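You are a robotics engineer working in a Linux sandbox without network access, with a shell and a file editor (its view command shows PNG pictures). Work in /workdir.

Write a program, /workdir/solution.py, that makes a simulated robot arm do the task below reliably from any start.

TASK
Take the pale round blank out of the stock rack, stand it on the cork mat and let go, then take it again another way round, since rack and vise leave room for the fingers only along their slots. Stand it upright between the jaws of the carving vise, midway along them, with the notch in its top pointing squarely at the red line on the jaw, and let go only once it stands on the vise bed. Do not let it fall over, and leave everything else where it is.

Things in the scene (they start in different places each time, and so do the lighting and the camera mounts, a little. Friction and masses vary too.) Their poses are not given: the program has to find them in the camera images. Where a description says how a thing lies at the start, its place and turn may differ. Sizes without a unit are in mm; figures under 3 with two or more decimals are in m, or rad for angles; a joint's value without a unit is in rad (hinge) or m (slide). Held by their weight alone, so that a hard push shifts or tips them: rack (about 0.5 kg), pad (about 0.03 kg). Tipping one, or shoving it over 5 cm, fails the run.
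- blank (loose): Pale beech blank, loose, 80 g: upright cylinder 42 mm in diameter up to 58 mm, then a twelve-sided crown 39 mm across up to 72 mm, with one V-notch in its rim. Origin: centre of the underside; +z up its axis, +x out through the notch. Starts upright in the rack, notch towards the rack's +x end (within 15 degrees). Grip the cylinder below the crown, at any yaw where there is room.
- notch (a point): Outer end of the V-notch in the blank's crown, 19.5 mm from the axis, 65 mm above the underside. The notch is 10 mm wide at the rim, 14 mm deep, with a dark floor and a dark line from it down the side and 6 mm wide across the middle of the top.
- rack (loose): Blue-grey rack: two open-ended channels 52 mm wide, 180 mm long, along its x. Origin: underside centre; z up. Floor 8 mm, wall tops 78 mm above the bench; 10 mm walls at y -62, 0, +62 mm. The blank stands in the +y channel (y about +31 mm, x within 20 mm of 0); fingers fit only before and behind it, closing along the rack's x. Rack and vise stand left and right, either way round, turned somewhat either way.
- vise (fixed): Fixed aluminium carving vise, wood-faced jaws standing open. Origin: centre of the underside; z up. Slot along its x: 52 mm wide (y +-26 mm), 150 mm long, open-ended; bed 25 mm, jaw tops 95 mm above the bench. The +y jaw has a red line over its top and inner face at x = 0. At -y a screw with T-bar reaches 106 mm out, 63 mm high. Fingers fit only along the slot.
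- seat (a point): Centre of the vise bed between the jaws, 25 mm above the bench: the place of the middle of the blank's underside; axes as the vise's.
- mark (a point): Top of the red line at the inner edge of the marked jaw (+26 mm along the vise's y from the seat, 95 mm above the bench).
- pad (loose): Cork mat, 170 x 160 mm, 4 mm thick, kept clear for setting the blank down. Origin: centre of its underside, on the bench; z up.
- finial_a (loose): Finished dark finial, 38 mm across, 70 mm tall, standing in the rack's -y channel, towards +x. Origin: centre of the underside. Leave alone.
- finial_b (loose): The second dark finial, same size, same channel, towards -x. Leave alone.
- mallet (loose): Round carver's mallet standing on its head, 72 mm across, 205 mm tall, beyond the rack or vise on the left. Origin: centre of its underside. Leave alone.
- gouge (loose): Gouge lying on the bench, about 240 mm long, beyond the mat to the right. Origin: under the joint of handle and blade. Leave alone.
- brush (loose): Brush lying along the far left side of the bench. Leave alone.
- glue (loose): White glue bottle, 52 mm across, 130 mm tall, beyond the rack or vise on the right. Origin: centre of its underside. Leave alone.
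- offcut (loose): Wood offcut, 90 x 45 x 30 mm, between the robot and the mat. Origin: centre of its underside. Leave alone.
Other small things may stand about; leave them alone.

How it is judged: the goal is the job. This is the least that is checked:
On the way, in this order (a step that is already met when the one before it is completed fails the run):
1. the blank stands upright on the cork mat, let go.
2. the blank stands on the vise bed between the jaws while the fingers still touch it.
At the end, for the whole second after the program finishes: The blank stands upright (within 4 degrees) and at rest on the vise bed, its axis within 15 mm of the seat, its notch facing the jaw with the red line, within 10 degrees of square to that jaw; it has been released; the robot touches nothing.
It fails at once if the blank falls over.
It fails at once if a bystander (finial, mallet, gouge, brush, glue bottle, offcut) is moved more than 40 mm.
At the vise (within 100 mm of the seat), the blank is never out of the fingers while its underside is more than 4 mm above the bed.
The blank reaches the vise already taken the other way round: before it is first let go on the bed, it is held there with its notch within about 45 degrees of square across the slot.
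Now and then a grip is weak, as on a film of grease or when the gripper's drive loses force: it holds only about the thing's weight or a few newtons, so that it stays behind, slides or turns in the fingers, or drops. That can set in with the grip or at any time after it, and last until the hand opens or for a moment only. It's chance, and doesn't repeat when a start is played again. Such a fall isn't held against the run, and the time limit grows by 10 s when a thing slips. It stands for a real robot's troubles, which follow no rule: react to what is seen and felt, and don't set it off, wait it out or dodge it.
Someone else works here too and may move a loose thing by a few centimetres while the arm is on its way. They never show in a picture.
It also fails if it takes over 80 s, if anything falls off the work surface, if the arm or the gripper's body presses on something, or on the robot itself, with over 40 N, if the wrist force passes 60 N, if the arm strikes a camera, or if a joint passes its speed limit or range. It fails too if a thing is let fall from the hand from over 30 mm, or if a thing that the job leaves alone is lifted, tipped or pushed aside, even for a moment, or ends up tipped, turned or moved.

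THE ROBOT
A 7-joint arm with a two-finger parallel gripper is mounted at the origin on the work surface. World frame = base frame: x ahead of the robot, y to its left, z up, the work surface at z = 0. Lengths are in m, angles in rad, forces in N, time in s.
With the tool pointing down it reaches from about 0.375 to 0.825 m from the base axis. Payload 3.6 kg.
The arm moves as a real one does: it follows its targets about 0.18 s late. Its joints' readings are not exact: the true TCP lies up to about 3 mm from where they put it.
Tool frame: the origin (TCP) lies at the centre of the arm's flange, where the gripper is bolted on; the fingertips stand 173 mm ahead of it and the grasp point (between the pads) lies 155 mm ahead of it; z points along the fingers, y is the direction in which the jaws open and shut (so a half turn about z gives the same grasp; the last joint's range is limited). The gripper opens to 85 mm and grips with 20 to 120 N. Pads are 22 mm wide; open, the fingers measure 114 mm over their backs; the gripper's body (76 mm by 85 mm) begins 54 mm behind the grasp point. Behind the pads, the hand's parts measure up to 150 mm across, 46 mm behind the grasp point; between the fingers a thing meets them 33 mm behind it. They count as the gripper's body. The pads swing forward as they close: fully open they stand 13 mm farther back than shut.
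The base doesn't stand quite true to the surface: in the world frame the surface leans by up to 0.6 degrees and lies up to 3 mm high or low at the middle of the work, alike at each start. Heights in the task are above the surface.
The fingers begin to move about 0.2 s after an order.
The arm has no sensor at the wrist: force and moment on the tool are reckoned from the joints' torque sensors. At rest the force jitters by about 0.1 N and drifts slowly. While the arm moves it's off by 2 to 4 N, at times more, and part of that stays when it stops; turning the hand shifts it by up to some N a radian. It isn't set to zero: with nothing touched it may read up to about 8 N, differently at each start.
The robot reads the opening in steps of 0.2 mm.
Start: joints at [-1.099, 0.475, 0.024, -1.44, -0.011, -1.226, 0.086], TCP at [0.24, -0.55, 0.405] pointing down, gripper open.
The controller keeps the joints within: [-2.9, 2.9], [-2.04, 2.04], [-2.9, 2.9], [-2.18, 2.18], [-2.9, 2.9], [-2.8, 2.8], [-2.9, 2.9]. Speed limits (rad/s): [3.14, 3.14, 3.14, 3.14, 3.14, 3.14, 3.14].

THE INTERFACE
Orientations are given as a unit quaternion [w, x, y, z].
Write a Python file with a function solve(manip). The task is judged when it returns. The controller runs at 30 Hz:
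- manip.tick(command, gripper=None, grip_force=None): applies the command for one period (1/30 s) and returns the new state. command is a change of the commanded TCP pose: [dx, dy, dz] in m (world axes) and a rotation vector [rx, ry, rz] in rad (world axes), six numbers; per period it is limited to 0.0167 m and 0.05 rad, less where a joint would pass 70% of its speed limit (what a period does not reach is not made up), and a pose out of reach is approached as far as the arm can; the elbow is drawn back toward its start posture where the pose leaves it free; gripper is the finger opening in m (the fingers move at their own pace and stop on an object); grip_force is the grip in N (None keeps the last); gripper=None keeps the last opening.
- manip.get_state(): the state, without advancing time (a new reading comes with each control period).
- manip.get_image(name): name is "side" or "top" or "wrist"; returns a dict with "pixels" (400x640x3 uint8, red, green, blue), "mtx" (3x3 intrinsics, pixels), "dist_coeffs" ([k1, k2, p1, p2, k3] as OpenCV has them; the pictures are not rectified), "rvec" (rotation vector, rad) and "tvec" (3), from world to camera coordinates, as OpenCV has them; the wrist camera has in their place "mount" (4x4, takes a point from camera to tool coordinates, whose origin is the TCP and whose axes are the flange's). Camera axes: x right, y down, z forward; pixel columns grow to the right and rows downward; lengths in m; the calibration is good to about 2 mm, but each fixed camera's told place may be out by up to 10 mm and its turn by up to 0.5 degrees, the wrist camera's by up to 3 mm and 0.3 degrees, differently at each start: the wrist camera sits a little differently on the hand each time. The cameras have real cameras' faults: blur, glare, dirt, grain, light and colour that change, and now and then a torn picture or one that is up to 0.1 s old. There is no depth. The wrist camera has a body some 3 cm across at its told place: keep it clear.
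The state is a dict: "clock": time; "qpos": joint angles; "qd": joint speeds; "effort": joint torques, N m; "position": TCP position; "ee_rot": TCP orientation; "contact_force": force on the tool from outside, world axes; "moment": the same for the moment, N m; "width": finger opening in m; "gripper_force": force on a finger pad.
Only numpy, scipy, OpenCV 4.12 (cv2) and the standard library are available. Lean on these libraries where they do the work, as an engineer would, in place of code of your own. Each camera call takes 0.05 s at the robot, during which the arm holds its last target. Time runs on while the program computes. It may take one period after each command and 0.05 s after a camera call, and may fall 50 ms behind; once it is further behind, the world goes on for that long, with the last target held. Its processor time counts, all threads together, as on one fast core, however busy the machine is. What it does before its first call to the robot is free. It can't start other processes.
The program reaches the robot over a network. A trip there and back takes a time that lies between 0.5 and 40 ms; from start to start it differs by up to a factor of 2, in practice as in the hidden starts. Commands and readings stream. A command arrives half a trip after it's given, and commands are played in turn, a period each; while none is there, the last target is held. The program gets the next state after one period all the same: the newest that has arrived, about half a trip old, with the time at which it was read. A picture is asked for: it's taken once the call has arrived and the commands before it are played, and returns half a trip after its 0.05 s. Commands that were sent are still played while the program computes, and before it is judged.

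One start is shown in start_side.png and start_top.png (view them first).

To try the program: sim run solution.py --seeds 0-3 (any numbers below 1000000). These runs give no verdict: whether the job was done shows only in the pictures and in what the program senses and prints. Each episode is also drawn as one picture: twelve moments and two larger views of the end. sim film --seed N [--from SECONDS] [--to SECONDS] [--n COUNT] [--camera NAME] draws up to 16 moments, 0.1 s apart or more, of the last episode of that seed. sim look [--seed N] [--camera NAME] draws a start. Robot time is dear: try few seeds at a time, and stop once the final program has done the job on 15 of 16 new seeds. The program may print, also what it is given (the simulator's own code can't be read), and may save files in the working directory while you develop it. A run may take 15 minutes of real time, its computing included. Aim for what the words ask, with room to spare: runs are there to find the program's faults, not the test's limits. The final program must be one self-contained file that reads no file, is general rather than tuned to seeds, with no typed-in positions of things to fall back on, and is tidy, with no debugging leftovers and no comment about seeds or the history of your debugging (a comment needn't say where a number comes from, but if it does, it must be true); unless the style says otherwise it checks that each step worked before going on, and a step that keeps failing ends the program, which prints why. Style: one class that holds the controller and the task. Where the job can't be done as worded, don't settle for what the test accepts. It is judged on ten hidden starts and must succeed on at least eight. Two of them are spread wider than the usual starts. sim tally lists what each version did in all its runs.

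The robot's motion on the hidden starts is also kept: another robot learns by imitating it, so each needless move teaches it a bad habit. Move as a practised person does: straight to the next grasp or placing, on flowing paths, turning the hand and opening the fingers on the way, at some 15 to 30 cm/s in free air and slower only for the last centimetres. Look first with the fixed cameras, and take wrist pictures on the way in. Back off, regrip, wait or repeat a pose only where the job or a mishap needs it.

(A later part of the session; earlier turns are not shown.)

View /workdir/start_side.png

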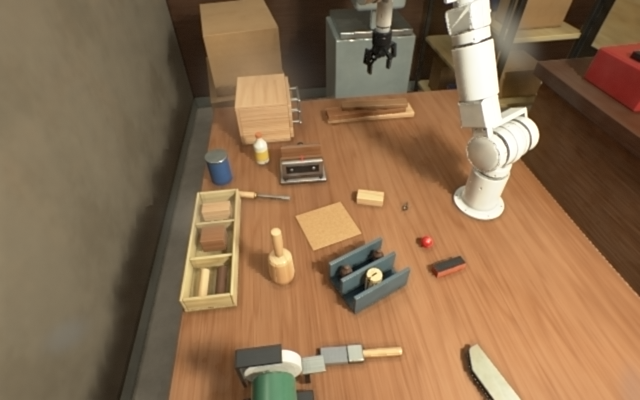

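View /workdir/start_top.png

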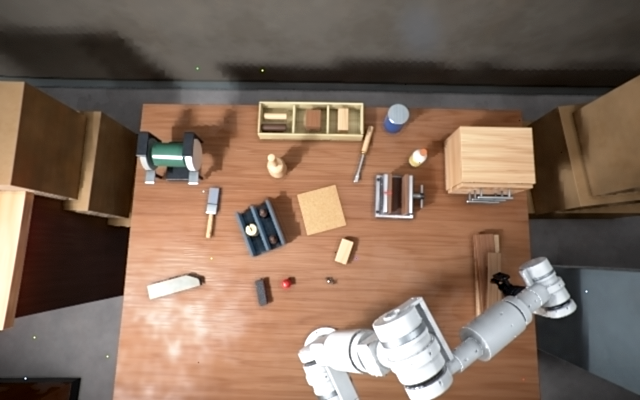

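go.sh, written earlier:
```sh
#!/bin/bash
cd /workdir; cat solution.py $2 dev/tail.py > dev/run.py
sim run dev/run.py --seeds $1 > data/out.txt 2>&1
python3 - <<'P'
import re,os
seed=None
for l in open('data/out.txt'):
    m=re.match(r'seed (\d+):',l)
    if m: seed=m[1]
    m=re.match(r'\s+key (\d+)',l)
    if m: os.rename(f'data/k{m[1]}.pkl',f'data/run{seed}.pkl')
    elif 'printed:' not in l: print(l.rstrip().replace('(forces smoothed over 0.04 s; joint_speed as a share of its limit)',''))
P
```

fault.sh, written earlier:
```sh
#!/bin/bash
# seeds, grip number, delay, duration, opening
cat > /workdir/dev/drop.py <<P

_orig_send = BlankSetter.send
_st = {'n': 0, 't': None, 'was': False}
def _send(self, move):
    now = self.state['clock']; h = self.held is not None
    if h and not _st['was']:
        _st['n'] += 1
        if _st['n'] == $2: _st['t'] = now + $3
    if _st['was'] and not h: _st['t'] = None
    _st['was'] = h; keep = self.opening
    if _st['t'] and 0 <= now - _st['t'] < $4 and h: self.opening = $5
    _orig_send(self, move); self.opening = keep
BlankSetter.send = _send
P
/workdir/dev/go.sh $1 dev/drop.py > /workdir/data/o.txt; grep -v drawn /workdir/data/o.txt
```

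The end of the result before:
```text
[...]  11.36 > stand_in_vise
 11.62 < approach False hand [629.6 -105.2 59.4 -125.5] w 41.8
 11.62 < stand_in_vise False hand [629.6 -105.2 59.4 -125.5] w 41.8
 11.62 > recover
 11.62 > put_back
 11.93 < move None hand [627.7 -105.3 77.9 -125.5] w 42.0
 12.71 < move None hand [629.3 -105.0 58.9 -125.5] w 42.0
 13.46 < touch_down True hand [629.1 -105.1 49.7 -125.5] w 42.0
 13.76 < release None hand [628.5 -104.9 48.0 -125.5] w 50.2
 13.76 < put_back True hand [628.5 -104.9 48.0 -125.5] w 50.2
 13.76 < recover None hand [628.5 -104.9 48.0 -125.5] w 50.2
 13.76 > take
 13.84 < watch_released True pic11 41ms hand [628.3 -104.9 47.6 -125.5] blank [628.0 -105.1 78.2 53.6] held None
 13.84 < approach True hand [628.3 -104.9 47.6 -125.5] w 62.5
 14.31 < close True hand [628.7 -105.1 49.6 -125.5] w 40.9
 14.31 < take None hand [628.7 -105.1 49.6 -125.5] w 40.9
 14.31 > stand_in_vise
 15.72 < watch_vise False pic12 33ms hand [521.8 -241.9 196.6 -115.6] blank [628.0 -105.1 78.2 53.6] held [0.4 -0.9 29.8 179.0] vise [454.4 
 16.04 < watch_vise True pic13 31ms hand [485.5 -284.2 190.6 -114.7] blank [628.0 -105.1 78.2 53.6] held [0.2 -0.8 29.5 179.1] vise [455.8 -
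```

```bash
cd /workdir && wc solution.py && sed -n 1,480p solution.py
```

```bash
cd /workdir && sed -n 481,1100p solution.py
```

```bash
cd /workdir && cat dev/go.sh dev/fault.sh dev/tail.py; ls dev; sim tally
```

```text
  931  5389 45389 solution.py
"""Move the blank from the stock rack, by way of the cork mat, into the carving vise.

A pose is the array (x, y, z, yaw). The hand's pose is that of its grasp point; a thing's pose is
that of the middle of its top face, whose edges the cameras find.
"""
from collections import deque
from types import SimpleNamespace

import cv2
import numpy as np
from scipy.spatial.transform import Rotation

cv2.setNumThreads(1)

# Things (m).
BLANK_HEIGHT, BLANK_RADIUS = 0.072, 0.021
RACK_FLOOR, RACK_TOP, RACK_CHANNEL = 0.008, 0.078, 0.031
VISE_BED, VISE_TOP = 0.025, 0.095
MAT_TOP = 0.004
RACK_HALF, VISE_HALF = (0.095, 0.072), (0.088, 0.085)  # half length and width, with a margin

# Robot.
PERIOD = 1 / 30
GRASP_POINT = 0.155
FINGERTIP = 0.018            # ahead of the grasp point
START_TARGET = np.array([0.24, -0.55, 0.405])  # the commanded TCP position that the moves add to
REACH = 0.41, 0.79
WRIST_RANGE = np.radians(160)

# Handling.
GRIP_DEPTH = 0.024           # grasp point below the blank's top
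OPENING = 0.072
GRIP_FORCE, SLIP_FORCE = 45, 12  # with less than SLIP_FORCE on a pad the blank may slide out
TRAVEL_SPEED, TURN_RATE, TOUCH_SPEED = 0.26, 1.4, 0.012
ACCELERATION = np.array([0.65, 0.8, 5.0])  # level, vertical, yaw
TOUCH_FORCE, BUMP_FORCE = 4.5, 12
LOOKOUT = 0.26               # the hand's height when it searches for a dropped blank
QUARTER = np.pi / 2


def wrap(angle, period=2 * np.pi):
    return (angle + period / 2) % period - period / 2


def turned(angle):
    return np.array([[np.cos(angle), -np.sin(angle)], [np.sin(angle), np.cos(angle)]])


def compose(frame, local):
    return frame + np.r_[turned(frame[3]) @ local[:2], local[2:]]


def relative(frame, pose):
    return np.r_[turned(-frame[3]) @ (pose - frame)[:2], pose[2] - frame[2], wrap(pose[3] - frame[3])]


def apart(a, b):
    return np.linalg.norm(a[:2] - b[:2])


def revise(pose, seen, slack):
    """Set the pose to a new sighting, in place; True if the two agree."""
    turn = wrap(seen[3] - pose[3])
    agree = apart(pose, seen) < slack and abs(turn) < 0.1
    pose[:] = *seen[:3], pose[3] + turn
    return agree


def wrist_yaw(yaw, place):
    """The same yaw, written within half a turn of the direction in which the arm reaches to place."""
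    bearing = np.arctan2(place[1], place[0])
    return bearing + wrap(yaw - bearing)


def wrist_allows(yaw, place):
    return abs(wrap(yaw - np.arctan2(place[1], place[0]))) < WRIST_RANGE


def transform(rotation, translation):
    matrix = np.eye(4)
    matrix[:3, :3], matrix[:3, 3] = rotation.as_matrix(), translation
    return matrix


def hand_pose(tool):
    point = tool[:3, 3] + GRASP_POINT * tool[:3, 2]
    return np.r_[point, wrist_yaw(np.arctan2(tool[1, 0], tool[0, 0]), point)]


def tool_at(pose, tilt):
    """The tool frame for a pose of the hand; a positive tilt leans the hand away from its camera."""
    rotation = Rotation.from_euler("ZXY", [pose[3], np.pi, tilt])
    return transform(rotation, pose[:3] - rotation.apply([0, 0, GRASP_POINT]))


def tool_frame(state):
    return transform(Rotation.from_quat(state["ee_rot"], scalar_first=True), state["position"])


# ---------------------------------------------------------------- edge models

# Log colour to three channels: brightness, blue against red, green against both.
LOG = np.log(np.arange(256, dtype=np.float32) + 20)
CHANNELS = np.array([[0.3, 0.5, 0.2], [-1.2, 0, 1.2], [-1.2, 2.0, -0.8]], np.float32)
BRIGHT, BLUE, GREEN, ANY = range(4)


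def edge(line, spacing, channel=ANY, depths=(0, 0)):
    """Points along a polyline (mm), on whose left the channel is the higher.

    depths are how far below the top face the upper and lower end of the side under this edge lie.
    """
    rows = []
    for a, b in zip(np.array(line, float), np.array(line[1:], float)):
        length = np.linalg.norm(b - a)
        count = max(2, round(length / spacing))
        normal = turned(QUARTER) @ (b - a) / length
        rows += [np.r_[a + (b - a) * (i + 0.5) / count, depths, normal, channel] for i in range(count)]
    return np.array(rows)


def edge_model(*edges, blooms=False):
    rows = np.vstack(edges)
    return SimpleNamespace(points=rows[:, :2] / 1000, depths=rows[:, 2:4] / 1000, normals=rows[:, 4:6],
                           channels=rows[:, 6].astype(int), blooms=blooms)


def box(half_x, y0, y1):
    return [(-half_x, y0), (half_x, y0), (half_x, y1), (-half_x, y1), (-half_x, y0)]


def jaw(side):
    """A vise jaw: a strip of wood, with aluminium behind it and a little lower."""
    return np.vstack([edge(side * np.array([(-73, 26), (73, 26)]), 4, BRIGHT),
                      edge(side * np.array([(-72, 38), (72, 38)]), 4, BLUE, (0, 9)),
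                      edge(side * np.array([(75, 41), (75, 53)]), 1.5, BLUE, (10, 10)),
                      edge(side * np.array([(-75, 53), (-75, 41)]), 1.5, BLUE, (10, 10))])


def hoop(x, radius, channel):
    """A circle round the lying blank's axis: the part on its outline, or for ANY its upper half."""
    angles = np.radians(np.arange(-60, 61, 10))
    return np.vstack([edge([(x, y - np.sign(x)), (x, y + np.sign(x))], 2, channel, (-z, -z if channel == ANY else z))
                      for y, z in radius * np.c_[np.sin(angles), np.cos(angles)]])


def lying_outline(channel):
    sides = [[(-35, -21), (21, -21)], [(21, 21), (-35, 21)], [(23, -19.7), (35, -19.7)], [(35, 19.7), (23, 19.7)]]
    return np.vstack([edge(side, 2, channel) for side in sides] + [hoop(-36, 21, channel), hoop(36, 19.7, channel)])


RIM = [(20.3 * np.cos(a), 20.3 * np.sin(a)) for a in np.radians(np.arange(15, 346, 30))]
DISC = edge_model(edge(RIM, 2, BRIGHT))
BLANK = edge_model(edge(RIM, 2, BRIGHT), edge([RIM[-1], (10.5, 0), RIM[0]], 0.8, BRIGHT),
                   edge(box(9, -3, 3)[::-1], 0.7, BRIGHT), blooms=True)
# The blank on its side; its pose is then that of the middle of its axis, with x towards the crown.
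LYING = edge_model(lying_outline(BRIGHT), lying_outline(GREEN))
SHOULDER = edge_model(hoop(22, 20.5, ANY))
RACK = edge_model(*(edge(box(90, y - 5, y + 5), 5) for y in (-62, 0, 62)))
VISE = edge_model(jaw(1), jaw(-1), edge([(3, 55), (3, 27)], 2.5, GREEN), edge([(-3, 27), (-3, 55)], 2.5, GREEN))
MAT = edge_model(edge(box(85, -80, 80), 4))


# --------------------------------------------------------------------- vision

def make_view(image, camera_to_world):
    return SimpleNamespace(pixels=image["pixels"], mtx=image["mtx"], dist=image["dist_coeffs"],
                           to_camera=np.linalg.inv(camera_to_world), eye=camera_to_world[:3, 3],
                           clear=np.full(image["pixels"].shape[:2], 255, np.uint8))


def hide(view, pose, outline, height):
    """Mark the prism with this outline, from the pose down by height, as blocking the view."""
    corners = np.array(outline) @ turned(pose[3]).T + pose[:2]
    points = np.vstack([np.c_[corners, np.full(len(corners), z)] for z in (pose[2], pose[2] - height)])
    rays = (points @ view.to_camera[:3, :3].T + view.to_camera[:3, 3]) @ view.mtx.T
    if rays[:, 2].min() > 0.02:
        cv2.fillConvexPoly(view.clear, cv2.convexHull((rays[:, :2] / rays[:, 2:]).astype(np.int32)), 0)


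def hide_fixtures(view, rack, vise):
    for pose, (x, y) in ((rack, RACK_HALF), (vise, VISE_HALF)):
        hide(view, pose, box(x, -y, y), pose[2])


def rectify(view, pose, half, res):
    """The picture laid on the level plane through the pose, along its axes, and where that is valid."""
    size = 2 * np.ceil(np.broadcast_to(half, 2) / res).astype(int) + 1
    plane = np.zeros((4, 3))
    plane[:2, :2] = turned(pose[3]) * res
    plane[:, 2] = *(pose[:2] - plane[:2, :2] @ (size // 2)), pose[2], 1
    maps = cv2.initUndistortRectifyMap(view.mtx, view.dist, np.linalg.inv(view.to_camera[:3] @ plane),
                                       np.eye(3), tuple(size), cv2.CV_32FC1)
    patch = cv2.remap(view.pixels, *maps, cv2.INTER_LINEAR, borderMode=cv2.BORDER_REPLICATE)
    valid = cv2.remap(view.clear, *maps, cv2.INTER_NEAREST) > 0
    return cv2.transform(cv2.LUT(patch, LOG), CHANNELS), valid


def bluest_patch(view, pose, half):
    """Where, within half of the pose, a patch the size of the rack stands out most in blue."""
    res = 0.008
    blue = rectify(view, pose, half, res)[0][..., BLUE]
    peak = cv2.minMaxLoc(cv2.blur(blue, (15, 15)) - cv2.blur(blue, (35, 35)))[3]
    return compose(pose, np.r_[(peak - np.array(blue.shape[::-1]) // 2) * res, 0, 0])


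def apparent_points(view, model, pose):
    """Where the model's edges appear on the plane of its top face, in its own axes."""
    eye = relative(pose, np.r_[view.eye, 0])
    upper, lower = (eye[:2] + (model.points - eye[:2]) * (eye[2] / (eye[2] + depth[:, None]))
                    for depth in model.depths.T)
    side_shows = ((lower - upper) * model.normals).sum(1) * (model.points * model.normals).sum(1) > 0
    return np.where(side_shows[:, None], lower, upper)


def direction_field(patch, valid, channel):
    """Edge direction per pixel, of length near 1 on a clear edge; for ANY the angle is doubled."""
    if channel != ANY:
        patch = patch[..., channel:channel + 1]
    gx, gy = (cv2.Sobel(patch, cv2.CV_32F, *order).reshape(patch.shape) for order in ((1, 0), (0, 1)))
    xx, yy, xy = (np.einsum("ijk,ijk->ij", a, b) for a, b in ((gx, gx), (gy, gy), (gx, gy)))
    energy = xx + yy
    energy += 4 * np.median(energy[::3, ::3]) + 1e-3
    if channel != ANY:
        return np.dstack([gx, gy]) * (valid / np.sqrt(energy))[..., None]
    return np.dstack([xx - yy, 2 * xy]) * (valid / energy)[..., None]


def search(view, model, guess, reach, turn, res):
    """Best match of the model within reach (m) and turn (rad) of the guess: its pose and score."""
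    half = int(np.linalg.norm(model.points, axis=1).max() * 1.05 / res) + 1
    patch, valid = rectify(view, guess, half * res + np.asarray(reach), res / 2)
    small = cv2.pyrDown(patch)
    fields = {channel: direction_field(small, valid[::2, ::2], channel) for channel in set(model.channels)}
    best = (-np.inf,)
    for angle in np.linspace(-turn, turn, 2 * int(np.ceil(turn * half / 2.7)) + 1):
        points = apparent_points(view, model, guess + [0, 0, 0, angle]) @ turned(angle).T
        cells = np.clip(np.round(points / res).astype(int), -half, half) + half
        heading = (np.arctan2(*model.normals.T[::-1]) + angle) * np.where(model.channels == ANY, 2, 1)
        templates = np.zeros((4, 2 * half + 1, 2 * half + 1, 2), np.float32)
        np.add.at(templates, (model.channels, cells[:, 1], cells[:, 0]), np.c_[np.cos(heading), np.sin(heading)])
        scores = sum(cv2.matchTemplate(field, templates[channel], cv2.TM_CCORR) for channel, field in fields.items())
        _, score, _, corner = cv2.minMaxLoc(scores)
        best = max(best, (score / len(cells), corner, angle))
    score, corner, angle = best
    shift = (np.add(corner, half) - (np.array(patch.shape[1::-1]) - 1) / 4) * res
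    return compose(guess, np.r_[shift, 0, angle]), score


def best_of(matches):
    return max(matches, key=lambda match: match[1])


def fit(view, model, pose, res, height_doubt):
    """Pull the model onto the nearest edges; its apparent size gives the height.

    Returns the pose, the share of the model in sight, and the share of that which lies on an edge.
    """
    points = apparent_points(view, model, pose) / res
    patch, valid = rectify(view, pose, (np.abs(points).max(0) + 16) * res, res)
    patch = cv2.GaussianBlur(patch, (0, 0), 1.0)
    centre = np.array(patch.shape[1::-1]) // 2
    inside = cv2.erode(valid.astype(np.uint8), np.ones((7, 7), np.uint8))
    seen = inside[tuple(np.round(points + centre).astype(int).T[::-1])] > 0
    if seen.sum() < 20:
        return pose, 0.0, 0.0
    points, normals, channels = points[seen], model.normals[seen], model.channels[seen]
    rows = np.arange(len(points))
    # The unknowns: shift (2), turn and growth in the plane, and how far bright parts bloom over dark ones.
    motions = np.stack([np.broadcast_to([1, 0], points.shape), np.broadcast_to([0, 1], points.shape),
                        points @ turned(QUARTER).T, points, normals * model.blooms], axis=2)
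    jacobian = np.einsum("ij,ijk->ik", normals, motions)
    prior = np.diag([0.1, 0.1, 10, (2 * (view.eye[2] - pose[2]) / height_doubt) ** 2, 1])
    change = np.zeros(5)
    offsets = np.arange(-7, 7.1, 0.5)
    for window in (4.0, 3.0, 2.0, 1.5):
        probes = (points + motions @ change + centre)[:, None] + offsets[:, None] * normals[:, None]
        slope = np.gradient(cv2.remap(patch, probes.astype(np.float32), None, cv2.INTER_LINEAR), axis=1)
        strength = np.dstack([np.maximum(slope, 0), np.linalg.norm(slope, axis=2)])[rows, :, channels]
        left, middle, right = strength[:, :-2], strength[:, 1:-1], strength[:, 2:]
        peaks = middle * (middle >= left) * (middle > right) * np.exp(-0.5 * (offsets[1:-1] / window) ** 2)
        pick = rows, peaks.argmax(1)
        left, middle, right, found = left[pick], middle[pick], right[pick], peaks[pick] > 0
        between = found * 0.25 * (right - left) / (np.abs(2 * middle - left - right) + 1e-9)
        wanted = offsets[1:-1][pick[1]] + between + jacobian @ change
        trust = found * np.minimum(1, middle / (np.median(middle) + 1e-9))
        for _ in range(3):
            weighted = jacobian.T * trust / (1 + (2 * (wanted - jacobian @ change) / window) ** 2) ** 2
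            change = np.linalg.solve(weighted @ jacobian + prior, weighted @ wanted)
    agreed = found & (np.abs(wanted - jacobian @ change) < 1.5)
    apparent = compose(pose, np.r_[change[:2] * res, 0, change[2]])
    position = view.eye + (apparent[:3] - view.eye) / (1 + change[3])
    return np.r_[position, apparent[3]], seen.mean(), agreed.mean()


def find_fixture(view, model, guess, reach, turn):
    """Rack, vise or mat in a wrist picture, or None."""
    pose, score = search(view, model, guess, reach, turn, 0.003)
    pose, _, _ = fit(view, model, pose, 0.0012, 0.004)
    pose, seen, agreed = fit(view, model, pose, 0.0007, 0.004)
    return pose if seen > 0.35 and agreed > 0.5 and score / seen + agreed > 1.3 else None


def fit_blank(view, pose, score, least):
    pose, _, _ = fit(view, BLANK, pose, 0.0005, 0.04)
    pose, seen, agreed = fit(view, BLANK, pose, 0.0003, 0.02)
    return pose if seen > 0.6 and score / seen + agreed > least else None


def find_blank(view, guess, reach, turn):
    """The top of the upright blank in a wrist picture from above it, or None."""
    guess, _ = search(view, BLANK, guess, reach, turn, 0.002)
    ways = [search(view, BLANK, guess + [0, 0, 0, flip], 0.004, 0.25, 0.001) for flip in (0, np.pi)]
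    return fit_blank(view, *best_of(ways), least=1.33)


def find_blank_close(view, guess):
    """The top of the blank between the fingers, where it was last or slid along its axis; or None."""
    pose = fit_blank(view, *search(view, BLANK, guess, 0.007, 0.2, 0.001), least=1.25)
    if pose is None:
        slides = [search(view, BLANK, guess + [0, 0, slide, 0], 0.004, 0.35, 0.0012)
                  for slide in np.arange(0.007, -0.04, -0.007)]
        pose = fit_blank(view, *best_of(slides), least=1.2)
    return pose


def find_lying(view, guess, reach):
    """The blank on its side in a wrist picture, or None; the shoulder below the crown tells its ends apart."""
    pose, _ = search(view, LYING, guess, reach, QUARTER, 0.003)
    pose, score = search(view, LYING, pose, 0.014, 0.2, 0.0015)
    if score < 0.68:
        return None
    pose, _, _ = fit(view, LYING, pose, 0.0007, 0.002)
    res = 0.0005

    def shoulder(end):
        slope = np.abs(np.gradient(rectify(view, end, 0.04, res)[0][..., BRIGHT], axis=1))
        columns, rows = np.round(apparent_points(view, SHOULDER, end) / res).astype(int).T + len(slope) // 2
        return max(np.median(slope[rows, columns + shift]) for shift in range(-5, 6))

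    return max((pose, pose + [0, 0, 0, np.pi]), key=shoulder)


def red_line_side(view, vise):
    """How much more the middle of the +y jaw stands out in red than that of the -y jaw."""
    patch = rectify(view, vise, (0.04, 0.06), 0.002)[0]
    red = -patch[..., GREEN] - 0.3 * patch[..., BLUE]
    line = (cv2.blur(red, (3, 9)) - cv2.blur(red, (15, 9)))[:, 14:27]
    return line[47:55].max() - line[6:14].max()


class BlankSetter:
    """The arm's controller and the task."""

    def __init__(self, manip):
        self.manip = manip
        self.state = manip.get_state()
        self.hand = hand_pose(tool_frame(self.state))
        self.command = np.r_[START_TARGET - [0, 0, GRASP_POINT], self.hand[3]]
        self.velocity = np.zeros(4)
        self.tilt = self.tilt_rate = 0.0
        self.sent = tool_at(self.command, self.tilt)  # the target that the robot holds
        self.resting = 0                              # periods for which that has not changed
        self.forces = deque([self.state["contact_force"][2]], maxlen=20)
        self.grips = deque([0.0], maxlen=7)
        self.opening = OPENING
        self.rack = self.vise = self.mat = self.blank = None
        self.blank_seen = self.rack_seen = False      # by the wrist camera, where they now stand
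        self.held = None                              # the gripped blank's pose in the hand's frame
        self.checked_grip = GRIP_FORCE                # the force on a pad when that was last checked
        self.rested = False                           # the blank has stood on the mat, let go

    # ------------------------------------------------------------- controller

    def step(self, goal, climb=0.22, tilt=0.0):
        """One period towards the goal, within the limits of speed and acceleration."""
        gap = goal - self.command
        sizes = np.array([np.linalg.norm(gap[:2]), abs(gap[2]), abs(gap[3])])
        turn = np.clip(sizes[2] * TRAVEL_SPEED / max(sizes[0] - 0.08, 1e-3), 0.2, TURN_RATE)
        soft = ACCELERATION * [0.09, 0.05, 0.05]
        speeds = np.minimum([TRAVEL_SPEED, climb, turn], np.sqrt(2 * ACCELERATION * sizes + soft ** 2) - soft)
        speeds[:2] *= min(1, 0.28 / (np.linalg.norm(speeds[:2]) + 1e-9))
        groups = [0, 0, 1, 2]
        change = gap * (speeds / (sizes + 1e-9))[groups] - self.velocity
        rates = np.array([np.linalg.norm(change[:2]), abs(change[2]), abs(change[3])]) / PERIOD
        self.velocity += change * np.minimum(1, 1.3 * ACCELERATION / (rates + 1e-9))[groups]
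        self.tilt_rate += np.clip(np.clip(5 * (tilt - self.tilt), -0.7, 0.7) - self.tilt_rate, -0.1, 0.1)
        self.tilt += self.tilt_rate * PERIOD
        self.send(self.velocity * PERIOD)

    def send(self, move):
        self.command = self.command + move
        target = tool_at(self.command, self.tilt)
        delta = np.r_[target[:3, 3] - self.sent[:3, 3],
                      Rotation.from_matrix(target[:3, :3] @ self.sent[:3, :3].T).as_rotvec()]
        self.read(self.manip.tick(delta, self.opening, GRIP_FORCE))
        self.sent = target
        self.resting = self.resting + 1 if np.abs(delta).max() < 1e-4 else 0
        if self.resting > 26 and abs(self.push()) < 3:  # the arm has settled, so it is at the target it holds
            self.sent, self.resting = tool_frame(self.state), 0

    def read(self, state):
        self.state = state
        self.hand = hand_pose(tool_frame(state))
        self.forces.append(state["contact_force"][2])
        self.grips.append(state["gripper_force"])

    def push(self):
        """Upward force on the hand beyond what it has read lately."""
        return self.forces[-1] - np.median(self.forces)

    def back_off(self):
        """Call off the rest of a descent at once."""
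        height = self.hand[2]
        self.velocity[2] = 0
        while self.command[2] < height - 1e-4:
            self.send(np.array([0, 0, min(height - self.command[2], 0.016), 0]))

    def rise(self, height):
        goal = np.r_[self.command[:2], max(height, self.command[2]), self.command[3]]
        while goal[2] - self.command[2] > 0.001:
            self.step(goal, tilt=self.tilt)

    def move(self, goal, climb=0.22, tilt=0.0):
        """Go to the goal and come to rest there, or stop short if the blank is lost."""
        for _ in range(300):
            if self.held is not None and not self.holding():
                self.back_off()
                return
            self.step(np.r_[self.around_base(goal[:2]), goal[2:]], climb, tilt)
            if self.push() > BUMP_FORCE:
                self.back_off()
                raise RuntimeError("the hand has run into something")
            error = np.linalg.inv(tool_at(goal, tilt)) @ tool_frame(self.state)
            if np.linalg.norm(error[:3, 3]) < 0.003 and np.abs(error[:3, :3] - np.eye(3)).max() < 0.015:
                return
        raise RuntimeError("the arm cannot reach the pose it needs")

    def around_base(self, target):
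        """The target, or a point as far away on a heading that keeps the hand within the arm's reach."""
        here = self.command[:2]
        way = target - here
        radius, length = np.linalg.norm(here), np.linalg.norm(way)
        limit = min(REACH[0], np.linalg.norm(target))
        along = np.clip(-here @ way / (length ** 2 + 1e-12), 0, 1)
        if along in (0, 1) or np.linalg.norm(here + along * way) >= limit:
            return target
        side = np.sign(here[0] * way[1] - here[1] * way[0])
        return here - turned(-side * np.arcsin(min(1, limit / radius))) @ here * length / radius

    def close(self):
        """Shut the fingers; True if they grip the blank's cylinder firmly."""
        self.opening, self.checked_grip = 0.0, GRIP_FORCE
        goal = self.command.copy()
        for _ in range(22):
            self.step(goal, tilt=self.tilt)
            if self.grips[-1] > 0.6 * GRIP_FORCE:
                self.grips.extend([GRIP_FORCE] * self.grips.maxlen)
                return 0.04 < self.state["width"] < 0.043
        return False

    def release(self):
        self.opening, self.held = OPENING, None
        for _ in range(40):
            self.step(self.command, tilt=self.tilt)
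            if self.state["width"] > 0.05:
                return
        raise RuntimeError("the fingers do not open")

    def holding(self):
        return self.state["width"] > 0.035 and max(self.grips[-1], self.grips[-2], self.grips[-3]) > 0.5

    # ---------------------------------------------------------------- sensing

    def fixed_view(self, name):
        image = self.manip.get_image(name)
        return make_view(image, np.linalg.inv(transform(Rotation.from_rotvec(image["rvec"]), image["tvec"])))

    def wrist_view(self):
        """A wrist picture, with the hand's pose at the moment it was taken."""
```

```text
        before = self.manip.get_state()
        image = self.manip.get_image("wrist")
        self.read(self.manip.get_state())
        after = self.state
        share = np.clip(1 - 0.05 / max(after["clock"] - before["clock"], 1e-3), 0, 1)
        first, last = (Rotation.from_quat(state["ee_rot"], scalar_first=True) for state in (before, after))
        tool = transform(Rotation.from_rotvec(share * (last * first.inv()).as_rotvec()) * first,
                         before["position"] + share * (after["position"] - before["position"]))
        view = make_view(image, tool @ image["mount"])
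        view.hand = hand_pose(tool)
        return view

    def hide_hand(self, view):
        """Mark the fingers, and the blank if they hold it, as blocking the view."""
        half = self.state["width"] / 2
        for inner, outer in ((half, half + 0.015), (-half - 0.015, -half)):
            hide(view, view.hand + [0, 0, 0.04, 0], box(0.012, inner, outer), 0.03 + FINGERTIP)
        hide(view, view.hand + [0, 0, 0.06, 0], box(0.02, -0.075, 0.075), 0.025)
        if self.held is not None:
            hide(view, compose(view.hand, self.held), np.array(RIM) * 0.00115, BLANK_HEIGHT)
        return view

    def survey(self):
        """Find rack, blank, vise and mat with the fixed cameras, searching all that the arm can reach."""
        workspace = np.array([0.55, 0, RACK_TOP, 0])
        for _ in range(4):
            top, side = self.fixed_view("top"), self.fixed_view("side")
            rack, rack_score = search(top, RACK, bluest_patch(top, workspace, (0.27, 0.52)), 0.04, QUARTER, 0.004)
            channels = [compose(rack, [0, y, RACK_FLOOR + BLANK_HEIGHT - RACK_TOP, 0])
                        for y in (RACK_CHANNEL, -RACK_CHANNEL)]
            blank, blank_score = best_of(search(top, DISC, at, (0.072, 0.008), 0, 0.003) for at in channels)
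            other_half = np.array([workspace[0], -0.28 * np.sign(rack[1]), VISE_TOP, 0])
            vise, vise_score = search(top, VISE, other_half, 0.24, QUARTER, 0.004)
            if red_line_side(top, vise) < -0.04:
                vise[3] += np.pi
            mats = []
            for view in (top, side):
                hide_fixtures(view, rack, vise)
                mats.append(search(view, MAT, np.r_[workspace[:2], MAT_TOP, 0], 0.24, QUARTER / 2, 0.004))
            mat, mat_score = best_of(mats)
            mat_sure = mat_score > 0.5 or apart(mats[0][0], mats[1][0]) < 0.045
            if mat_sure and min(rack_score, vise_score, blank_score) > 0.4:
                self.rack, self.blank, self.vise, self.mat = rack, blank, vise, mat
                return
        raise RuntimeError("the fixed cameras do not show the rack with the blank, the vise and the mat")

    def station(self, pose):
        """The rack or vise in whose slot a blank at this pose stands, or None."""
        for fixture, half_x, half_y in ((self.rack, 0.11, 0.085), (self.vise, 0.095, 0.03)):
            x, y = relative(fixture, pose)[:2]
            if abs(x) < half_x and abs(y) < half_y:
                return fixture
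        return None

    def watch_blank(self):
        """Sight the standing blank, and its rack if it has moved; True if that bears out the last sighting."""
        view = self.hide_hand(self.wrist_view())
        seen = find_blank(view, self.blank, 0.06, 0.3 if self.blank_seen else QUARTER)
        if seen is None:
            self.blank_seen = False
            return False
        in_rack = self.station(self.blank) is self.rack
        place = relative(self.rack, self.blank)
        steady = revise(self.blank, seen, 0.004) and self.blank_seen
        self.blank_seen = True
        if in_rack and not (steady and self.rack_seen):
            self.rack[:2] = seen[:2] - turned(self.rack[3]) @ [place[0], np.sign(place[1]) * RACK_CHANNEL]
            rack = find_fixture(view, RACK, self.rack, (0.06, 0.015), 0.2)
            self.rack_seen = rack is not None
            if self.rack_seen:
                revise(self.rack, rack, 0)
        return steady

    def watch_released(self):
        """True if the blank still stands where it was let go, between the open fingers."""
        seen = find_blank_close(self.wrist_view(), self.blank)
        if seen is None:
            return False
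        if apart(seen, self.blank) < 0.007 and abs(seen[2] - self.blank[2]) < 0.007:
            return True
        return revise(self.blank, seen, 0)

    def watch_grip(self, view):
        """Check how the blank sits in the hand; True if it was seen."""
        self.checked_grip = self.grips[-1]
        seen = find_blank_close(view, compose(view.hand, self.held))
        if seen is not None:
            self.held = relative(view.hand, seen)
        return seen is not None

    def feel_grip(self):
        """Look at the blank in the hand once the force on the pads has changed and steadied again."""
        if self.grips[-1] < SLIP_FORCE:
            self.checked_grip = 0.0
        elif abs(self.grips[-1] - self.checked_grip) > 10 and np.ptp(self.grips) < 5:
            self.watch_grip(self.wrist_view())

    def watch_mat(self):
        view = self.wrist_view()
        self.watch_grip(view)
        seen = find_fixture(self.hide_hand(view), MAT, self.mat, 0.06, 0.25)
        if seen is not None:
            self.mat[[0, 1, 3]] = seen[[0, 1, 3]]
        return True  # the mat is wide enough for the blank even if it has been moved unseen

    def watch_vise(self):
        """Sight the vise and the blank in the hand; True if that bears out the last sighting."""
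        view = self.wrist_view()
        gripped = self.watch_grip(view)
        seen = find_fixture(self.hide_hand(view), VISE, self.vise, 0.035, 0.12)
        if seen is None:
            return False
        seen[2] = self.vise[2]  # the height felt on the mat is the better one
        return revise(self.vise, seen, 0.003) and gripped

    # --------------------------------------------------------------- planning

    def second_grip(self, notch, place, yaw_before):
        """Cost and yaw of the best grip on a free-standing blank that puts its notch across the fingers."""
        options = []
        for side in (1, -1):
            at_vise = wrist_yaw(self.vise[3] + side * QUARTER, self.vise)
            here = wrist_yaw(notch + (side - 1) * QUARTER, place)
            cost = (here - yaw_before) ** 2 + (at_vise - here) ** 2
            cost += 100 * (not wrist_allows(at_vise, self.vise)) + 10 * (not wrist_allows(here, place))
            cost += np.sin(at_vise) * self.vise[1] < 0  # a camera that trails the hand sees the vise late
            options.append((cost, here))
        return min(options)

    def nearest_yaw(self, yaw, place):
        """Of this yaw and the opposite one, which grip alike, the nearer that the wrist allows."""
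        yaws = [wrist_yaw(yaw + flip, place) for flip in (0, np.pi)]
        return min(yaws, key=lambda option: (not wrist_allows(option, place), abs(option - self.command[3])))

    def mat_yaw(self):
        """The yaw for setting down that shares the turning out between the two carries."""
        yaws = np.radians(np.arange(-145, 146, 5)) + np.arctan2(self.mat[1], self.mat[0])
        return min(yaws, key=lambda yaw: (yaw - self.command[3]) ** 2
                   + self.second_grip(yaw + self.held[3], self.mat, yaw)[0])

    def hand_over(self, place, support, yaw):
        """The hand's pose when the held blank stands at place on a support of this height."""
        return np.r_[place[:2] - turned(yaw) @ self.held[:2], support + BLANK_HEIGHT - self.held[2], yaw]

    def grip_suits_vise(self):
        """True if the notch lies across the fingers and these still have a good hold of the cylinder."""
        return abs(wrap(self.held[3], np.pi)) < np.radians(7) and self.held[2] > 0.005

    def room(self, pose, offsets):
        """The least distance from rack and vise of the points at these offsets in the pose's frame."""
        return min(np.linalg.norm(np.maximum(np.abs(relative(fixture, compose(pose, [x, y, 0, 0]))[:2]) - half, 0))
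                   for x, y in offsets for fixture, half in ((self.rack, RACK_HALF), (self.vise, VISE_HALF)))

    # ----------------------------------------------------------------- motion

    def approach(self, aim, watch, leave, cruise, gate, sink, slack, tolerance, sight):
        """Rise, travel and come down to the pose aim() in one flowing move, with pictures on the way in.

        Travel begins at the height leave() and runs at cruise above the aim; pictures begin within sight
        of it. The hand sinks past gate above the aim only when watch() has confirmed the aim and it is
        lined up within tolerance. Once it is there, it ignores changes of aim below slack.
        False if the aim is withdrawn or never confirmed, the grip fails or something is in the way.
        """
        anchor, goal = self.command.copy(), self.command.copy()
        lifting, confirmed, entered, wait, pictures = True, False, False, 0, 0
        for _ in range(400):
            slipping = self.held is not None and self.grips[-1] < SLIP_FORCE
            if self.held is not None:
                if not self.holding() or (slipping and lifting and self.command[2] > anchor[2] + 0.003):
                    return False
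                self.feel_grip()
            latest = aim()
            if latest is None or pictures > 9:
                return False
            if apart(latest, self.command) > 0.015 or apart(latest, goal) > slack:
                goal[:2] = latest[:2]
            goal[2:] = np.where(np.abs(latest - goal)[2:] > [0.001 + slack / 2, 0.02], latest[2:], goal[2:])
            far, off, askew = apart(goal, self.command), apart(goal, self.hand), abs(goal[3] - self.hand[3])
            above = self.command[2] - goal[2]

            wanted = (not confirmed and not entered) or self.hand[2] > goal[2] + gate + 0.012
            if wanted and wait <= 0 and off < sight and askew < 0.4 and (not lifting or far < 0.01):
                confirmed, wait, pictures = watch(), 7, pictures + 1
                continue
            wait -= 1

            if entered and far > tolerance + slack:  # the aim has moved: come out and line up again
                anchor, lifting, entered = self.command.copy(), True, False
            entered = entered or (confirmed and far < tolerance / 2 and off < tolerance and askew < 15 * tolerance)
            if entered:
                if self.push() > BUMP_FORCE:
                    return False
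                target = goal + [0, 0, 0 if self.held is None else 0.003, 0]
                if self.command[2] < target[2] + 0.002:
                    return True
                speed = max(sink, 0.12) if above < gate - 0.012 else sink
            else:
                near = far < 0.07
                target = np.r_[self.around_base(goal[:2]), goal[2] + (gate if near else cruise), goal[3]]
                speed = 0.22 if target[2] > self.command[2] else sink if near else 0.05
                lifting = lifting and self.command[2] < min(leave(), target[2] - 0.002)
                if lifting:  # gently at first: from a sharp start the hand swerves
                    target[[0, 1, 3]] = anchor[[0, 1, 3]]
                    speed = np.clip(0.03 + 9 * (self.command[2] - anchor[2]), 0.03, speed)
            self.step(target, min(speed, 0.04) if slipping and target[2] < self.command[2] else speed)
        return False

    def touch_down(self, height):
        """Lower the blank until its support, due at this height of the hand, is felt; False if it is not.

        In a weak grip the blank slides up before much is felt, so the camera watches for that.
        """
        goal = np.r_[self.command[:2], height - 0.018, self.command[3]]
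        weak = self.held is not None and self.grips[-1] < 0.8 * GRIP_FORCE
        depth, check = self.held[2] if weak else 0, height - 0.002
        while self.command[2] > goal[2] + 0.001 and self.holding():
            self.step(goal, TOUCH_SPEED, self.tilt)
            if self.push() > TOUCH_FORCE:
                self.back_off()
                self.send(np.zeros(4))
                if self.push() > TOUCH_FORCE:
                    if weak:
                        self.watch_grip(self.wrist_view())
                    return True
            elif weak and self.hand[2] < check:
                check -= 0.002
                if self.watch_grip(self.wrist_view()) and self.held[2] > depth + 0.0025:
                    self.back_off()
                    return True
        return False

    def leave_height(self):
        """How high the hand must be before it may travel from where it is."""
        fixture = self.station(self.hand)
        if self.held is None:
            return (BLANK_HEIGHT + MAT_TOP if fixture is None else fixture[2]) + FINGERTIP + 0.007
        return (0.05 if fixture is None else fixture[2] + 0.005) + BLANK_HEIGHT - self.held[2]

    # ------------------------------------------------------------------- task

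    def take(self):
        """Grip the standing blank along its slot, or across its notch where it stands free."""
        guide = self.station(self.blank)
        if guide is None:
            guide, yaw = self.blank, self.second_grip(self.blank[3], self.blank, self.command[3])[1]
        else:
            yaw = self.nearest_yaw(guide[3] + QUARTER, self.blank)
        offset = yaw - guide[3]

        def aim():
            return np.r_[self.blank[:2], self.blank[2] - GRIP_DEPTH, guide[3] + offset]

        if self.blank_seen and apart(self.blank, self.hand) < 0.008 and self.hand[2] < self.blank[2] + 0.01:
            arrived = self.approach(aim, self.watch_released, lambda: 0, cruise=0, gate=0, sink=0.08,
                                    slack=0.006, tolerance=0.006, sight=0.02)
        else:
            gate = max(self.blank[2], guide[2]) + FINGERTIP + 0.002 - aim()[2]
            arrived = self.approach(aim, self.watch_blank, self.leave_height, cruise=0.14, gate=gate, sink=0.125,
                                    slack=0.002, tolerance=0.008, sight=0.075)
        if not arrived:
            print("The blank is not where it should be, or something is in the way.")
            self.back_off()
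            self.seek(self.blank)
        elif self.close():
            self.held = relative(self.hand, self.blank)
        else:
            print("The grip is not firm: taking the blank again.")
            self.release()

    def set_down(self, aim, watch, **way):
        """Carry the blank to aim(), and let go once it stands there; False after a mishap."""
        if not self.approach(aim, watch, self.leave_height, **way) or not self.touch_down(self.command[2] - 0.004):
            self.back_off()
            return False
        self.let_go()
        return True

    def let_go(self):
        self.blank = compose(self.hand, self.held)
        self.release()

    def note_rest(self):
        """The blank stands free on the mat, and its height there gives that of the bench."""
        self.rested = True
        self.vise[2] = self.blank[2] - BLANK_HEIGHT - MAT_TOP + VISE_TOP

    def stand_on_mat(self):
        yaw = self.mat_yaw()
        if not self.set_down(lambda: self.hand_over(self.mat, MAT_TOP, yaw), self.watch_mat,
                             cruise=0.12, gate=0.02, sink=0.18, slack=0.01, tolerance=0.025, sight=0.1):
            return False
        self.note_rest()
        return True

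    def stand_in_vise(self):
        def aim():
            yaw = wrist_yaw(self.vise[3] + QUARTER - self.held[3], self.vise)
            pose = self.hand_over(self.vise, self.vise[2] - VISE_TOP + VISE_BED, yaw)
            return pose if self.grip_suits_vise() else None

        return self.set_down(aim, self.watch_vise, cruise=0.125, gate=VISE_TOP - VISE_BED + 0.006, sink=0.06,
                             slack=0.001, tolerance=0.003, sight=0.13)

    def check_result(self):
        """Draw the hand clear; True if the blank stands at the seat with its notch to the red line."""
        self.rise(self.vise[2] + 0.05)
        for _ in range(3):
            self.watch_blank()
            if self.blank_seen:
                x, y, _, yaw = relative(self.vise, self.blank)
                print(f"The blank stands {1000 * np.hypot(x, y):.1f} mm from the seat, "
                      f"its notch {np.degrees(yaw - QUARTER):.1f} degrees from square.")
                return np.hypot(x, y) < 0.009 and abs(yaw - QUARTER) < np.radians(6)
        return False

    def run(self):
        self.survey()
        for _ in range(14):
            if self.held is None:
                self.take()
            elif not (self.rested and self.grip_suits_vise()):
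                if not self.stand_on_mat():
                    self.recover()
            elif not self.stand_in_vise():
                self.recover()
            elif self.check_result():
                return
        raise RuntimeError("taking or setting down the blank keeps failing")

    # --------------------------------------------------------------- recovery

    def recover(self):
        """After a carry that failed: put the blank back, hold it clear for another try, or find it."""
        at_start = apart(self.hand, self.blank) < 0.012
        if at_start and self.holding():
            print("The grip has weakened: putting the blank back to take it again.")
            if self.put_back():
                return
        if self.holding():
            print("The blank could not be set down: trying again.")
            self.rise(self.leave_height() + 0.02)
            return
        print("The blank has slipped out of the fingers.")
        self.release()
        self.blank_seen = False
        if not at_start:
            self.seek(self.hand)

    def put_back(self):
        """Stop the lift, lower the blank again if it has come along, and let go."""
        self.velocity[:] = 0
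        self.move(self.command.copy())
        if not (self.holding() and self.watch_grip(self.wrist_view())):
            return False
        height = self.blank[2] - self.held[2]
        if self.hand[2] > height + 0.003:
            self.move(np.r_[self.command[:2], height + 0.003, self.command[3]], 0.05)
            if not self.touch_down(height):
                return False
        self.let_go()
        return True

    def seek(self, spot):
        """Look from above for the blank around a spot, and stand it up if it has fallen over."""
        self.blank_seen = False
        self.rise(0.17)
        for ahead in (0.04, 0.18, -0.1):
            lookout = compose(np.r_[spot[:2], LOOKOUT, self.command[3]], [-ahead, 0, 0, 0])
            lookout[:2] *= np.clip(np.linalg.norm(lookout[:2]), *REACH) / np.linalg.norm(lookout[:2])
            self.move(lookout)
            view = self.hide_hand(self.wrist_view())
            field = compose(np.r_[lookout[:2], 0, lookout[3]], [0.04, 0, 0, 0])
            standing = find_blank(view, field + [0, 0, BLANK_HEIGHT + RACK_FLOOR, 0], (0.1, 0.18), QUARTER)
            if standing is not None:
                self.blank = standing
                return
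            hide_fixtures(view, self.rack, self.vise)
            lying = find_lying(view, field + [0, 0, BLANK_RADIUS + MAT_TOP / 2, 0], (0.11, 0.2))
            if lying is not None:
                self.stand_up(lying)
                return
        raise RuntimeError("the blank cannot be found where the fingers could get at it")

    def sight_lying(self, lying, yaw):
        """Hover over the lying blank and return its pose as seen from there."""
        self.move(np.r_[lying[:2], 0.15, yaw])
        for _ in range(3):
            seen = find_lying(self.hide_hand(self.wrist_view()), lying, 0.03)
            if seen is not None:
                return np.r_[seen[:2], lying[2], seen[3]]
        raise RuntimeError("the fallen blank cannot be made out")

    def grip_lying(self, point, tilt):
        self.move(point + [0, 0, 0.05, 0], 0.12, tilt)
        self.move(point, 0.04, tilt)
        for _ in range(3):
            if self.close():
                return
            self.release()
        raise RuntimeError("the fallen blank cannot be gripped")

    def lay_down(self, height):
        self.move(np.r_[self.command[:2], height + 0.008, self.command[3]], 0.12, self.tilt)
        if not self.touch_down(height):
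            raise RuntimeError("the fallen blank was lost again")
        self.release()
        self.rise(0.14)

    def stand_up(self, lying):
        """Lay the fallen blank on the mat, then grip it aslant and swing it upright.

        The hand leans 45 degrees to one side and then to the other, along the line with the most room.
        """
        print("The blank has fallen over: standing it up on the mat.")
        lying = self.sight_lying(lying, self.command[3])
        if self.room(lying, [(x, y) for x in (-0.02, 0.02) for y in (-0.07, 0, 0.07)]) == 0:
            raise RuntimeError("the fallen blank lies too close to the rack or the vise for the hand")
        yaw = wrist_yaw(lying[3] + np.pi * wrist_allows(lying[3] + np.pi, lying), lying)
        above_axis = 0.005
        self.grip_lying(np.r_[lying[:2], lying[2] + above_axis, yaw], 0)
        self.rise(0.16)

        def merit(line):  # the tall mallet stands beyond the left end, so that end had better lean to the robot
            outward = np.cos(line) * np.sign(np.sin(line))
            return self.room(np.r_[self.mat[:3], line], [(-0.1, 0), (0.14, 0)]) - 0.1 * outward

        bearing = np.arctan2(self.mat[1], self.mat[0])
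        line = max(bearing + np.radians([-120, -105, -90, -75, -60, 60, 75, 90, 105, 120]), key=merit)
        laid = np.r_[self.mat[:2], MAT_TOP + BLANK_RADIUS, line + np.pi]
        self.move(np.r_[laid[:2], 0.16, wrist_yaw(laid[3] + yaw - lying[3], laid)])
        self.lay_down(laid[2] + above_axis)

        lying = self.sight_lying(laid, line)
        x, y, z, _ = compose(lying, [BLANK_HEIGHT / 2 - GRIP_DEPTH, 0, above_axis, 0])
        yaw = wrist_yaw(lying[3] + np.pi, lying)
        self.grip_lying(np.array([x, y, z, yaw]), QUARTER / 2)
        self.rise(0.08)
        self.move(np.array([x, y, 0.08, yaw]), tilt=-QUARTER / 2)
        self.lay_down(MAT_TOP + BLANK_HEIGHT - GRIP_DEPTH)
        self.move(np.array([x, y, 0.17, yaw]))
        self.blank = np.array([x, y, MAT_TOP + BLANK_HEIGHT, yaw])
        self.watch_blank()
        if self.blank_seen:
            self.note_rest()


def solve(manip):
    try:
        BlankSetter(manip).run()
    except RuntimeError as error:
        print(f"Stopped: {error}.")
```

```text
#!/bin/bash
cd /workdir; cat solution.py $2 dev/tail.py > dev/run.py
sim run dev/run.py --seeds $1 > data/out.txt 2>&1
python3 - <<'P'
import re,os
seed=None
for l in open('data/out.txt'):
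    m=re.match(r'seed (\d+):',l)
    if m: seed=m[1]
    m=re.match(r'\s+key (\d+)',l)
    if m: os.rename(f'data/k{m[1]}.pkl',f'data/run{seed}.pkl')
    elif 'printed:' not in l: print(l.rstrip().replace('(forces smoothed over 0.04 s; joint_speed as a share of its limit)',''))
P
#!/bin/bash
# seeds, grip number, delay, duration, opening
cat > /workdir/dev/drop.py <<P

_orig_send = BlankSetter.send
_st = {'n': 0, 't': None, 'was': False}
def _send(self, move):
    now = self.state['clock']; h = self.held is not None
    if h and not _st['was']:
        _st['n'] += 1
        if _st['n'] == $2: _st['t'] = now + $3
    if _st['was'] and not h: _st['t'] = None
    _st['was'] = h; keep = self.opening
    if _st['t'] and 0 <= now - _st['t'] < $4 and h: self.opening = $5
    _orig_send(self, move); self.opening = keep
BlankSetter.send = _send
P
/workdir/dev/go.sh $1 dev/drop.py > /workdir/data/o.txt; grep -v drawn /workdir/data/o.txt


# ---- development recorder, appended to the solution ----
import pickle, time, traceback
_LOG = {'ticks': [], 'pics': [], 'ev': []}
class _Rec:
    def __init__(s, m): s.m = m; s.b = None
    def get_state(s): return s.m.get_state()
    def tick(s, c, g=None, f=None):
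        st = s.m.tick(c, g, f); _LOG['ticks'].append((np.array(c), g, st, s.b.command.copy())); return st
    def get_image(s, n):
        a = s.m.get_state(); im = s.m.get_image(n); _LOG['pics'].append([n, im, a, s.m.get_state(), []]); return im
_R = [None]
def _f(p):
    if isinstance(p, np.ndarray) and p.shape == (4,): return '[%.1f %.1f %.1f %.1f]' % tuple(p * [1e3, 1e3, 1e3, 57.296])
    if isinstance(p, tuple): return ' '.join(map(_f, p))
    if isinstance(p, (float, np.floating)): return '%.3f' % p
    return str(p)
def _ev(t): _LOG['ev'].append('%6.2f %s' % (_R[0].m.get_state()['clock'], t))
_N = {id(v): k for k, v in list(globals().items()) if isinstance(v, SimpleNamespace)}
def _wrapf(name):
    fn = globals()[name]
    def w(view, model, *a, **k):
        r = fn(view, model, *a, **k)
        _LOG['pics'][-1][4].append((name, _N.get(id(model)), r[0].copy(), r[1:], view.to_camera, a)); return r
    globals()[name] = w
_wrapf('search'); _wrapf('fit')
def _wrapm(name, enter):
    fn = getattr(BlankSetter, name)
    def w(self, *a, **k):
        if enter: _ev('> ' + name)
        t = time.process_time(); r = fn(self, *a, **k); t = time.process_time() - t
        x = ''
        if name.startswith('watch') or name == 'survey':
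            x = ' pic%d %.0fms hand %s blank %s held %s' % (len(_LOG['pics']) - 1, t * 1e3, _f(self.hand), _f(self.blank), _f(self.held))
            for n in ('rack', 'vise', 'mat'):
                if name == 'survey' or n in name or (n == 'rack' and name == 'watch_blank' and not self.rested): x += ' %s %s' % (n, _f(getattr(self, n)))
        else: x = ' hand %s w %.1f' % (_f(self.hand), self.state['width'] * 1e3)
        _ev('< %s %s%s' % (name, _f(r), x)); return r
    setattr(BlankSetter, name, w)
for _n in dir(BlankSetter):
    if _n in ('survey', 'approach', 'touch_down', 'close', 'release', 'take', 'rise', 'move', 'sight_lying', 'grip_lying', 'lay_down') or _n.startswith(('stand_', 'recover', 'put_', 'seek', 'check')) or (_n.startswith('watch') and _n != 'watch_grip'):
        _wrapm(_n, _n.startswith(('stand_', 'recover', 'put_', 'seek')) or _n == 'take')
def solve(manip):
    r = _R[0] = _Rec(manip); b = r.b = BlankSetter(r)
    try: b.run()
    except RuntimeError as e: print('Stopped:', e)
    except Exception: traceback.print_exc()
    _ev('end')
    try:
        v = b.wrist_view(); b.hide_hand(v); bl = find_blank(v, b.blank, .03, QUARTER); vi = find_fixture(v, VISE, b.vise, .03, .12)
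        print('END blank in vise frame', _f(relative(vi, bl)))
    except Exception as e: print('END not seen', repr(e))
    T = _LOG['ticks']; weak = [x[2]['clock'] for x, y in zip(T[12:], T) if x[1] == 0 and y[1] == 0 and y[2]['gripper_force'] > 30 and x[2]['gripper_force'] < 35]
    if weak: print('WEAK %.2f..%.2f' % (weak[0], weak[-1]))
    print('pics', len(_LOG['pics']) - 1, 'takes', sum('> take' in e for e in _LOG['ev']))
    key = int(abs(_LOG['pics'][0][1]['tvec'][0]) * 1e8); print('key', key)
    pickle.dump(_LOG, open(f'data/k{key}.pkl', 'wb'))
cap.py
drop.py
ex.py
fault.sh
go.sh
id.py
marg.py
plot.py
run.py
show.py
stat.py
t1.py
t2.py
t3.py
t4.py
t5.py
tail.py
tr.py
u.py
v2.py
vis.py
versions 1-3: 27 runs
version 4, dev/run.py: 1 runs, on seeds 1; peak wrist force 19 N, highest fall 0 mm, largest shift of a thing to be left alone 3 mm
version 5, dev/id.py: 2 runs, on seeds 1-2; peak wrist force 2 N, highest fall 0 mm, largest shift of a thing to be left alone 0 mm
version 6, dev/run.py: 4 runs, on seeds 0,2-4; peak wrist force 39 N, highest fall 0 mm, largest shift of a thing to be left alone 0 mm
version 7, dev/run.py: 18 runs, on seeds 0,2,5-20; peak wrist force 20 N, highest fall 0 mm, largest shift of a thing to be left alone 0 mm
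version 8, dev/run.py: 6 runs, on seeds 10-15; peak wrist force 61 N, highest fall 96 mm, largest shift of a thing to be left alone 0 mm
version 9, dev/run.py: 2 runs, on seeds 10,12; peak wrist force 8 N, highest fall 102 mm, largest shift of a thing to be left alone 0 mm
version 10, dev/run.py: 1 runs, on seeds 13; peak wrist force 11 N, highest fall 64 mm, largest shift of a thing to be left alone 0 mm
version 11, dev/run.py: 1 runs, on seeds 9; peak wrist force 14 N, highest fall 0 mm, largest shift of a thing to be left alone 0 mm
version 12, dev/run.py: 2 runs, on seeds 10,12; peak wrist force 17 N, highest fall 84 mm, largest shift of a thing to be left alone 0 mm
version 13, dev/run.py: 1 runs, on seeds 7; peak wrist force 29 N, highest fall 114 mm, largest shift of a thing to be left alone 0 mm
version 14, dev/run.py: 1 runs, on seeds 5; peak wrist force 11 N, highest fall 0 mm, largest shift of a thing to be left alone 0 mm
version 15, dev/run.py: 1 runs, on seeds 6; peak wrist force 14 N, highest fall 0 mm, largest shift of a thing to be left alone 0 mm
The program as it stands hasn't run.
```

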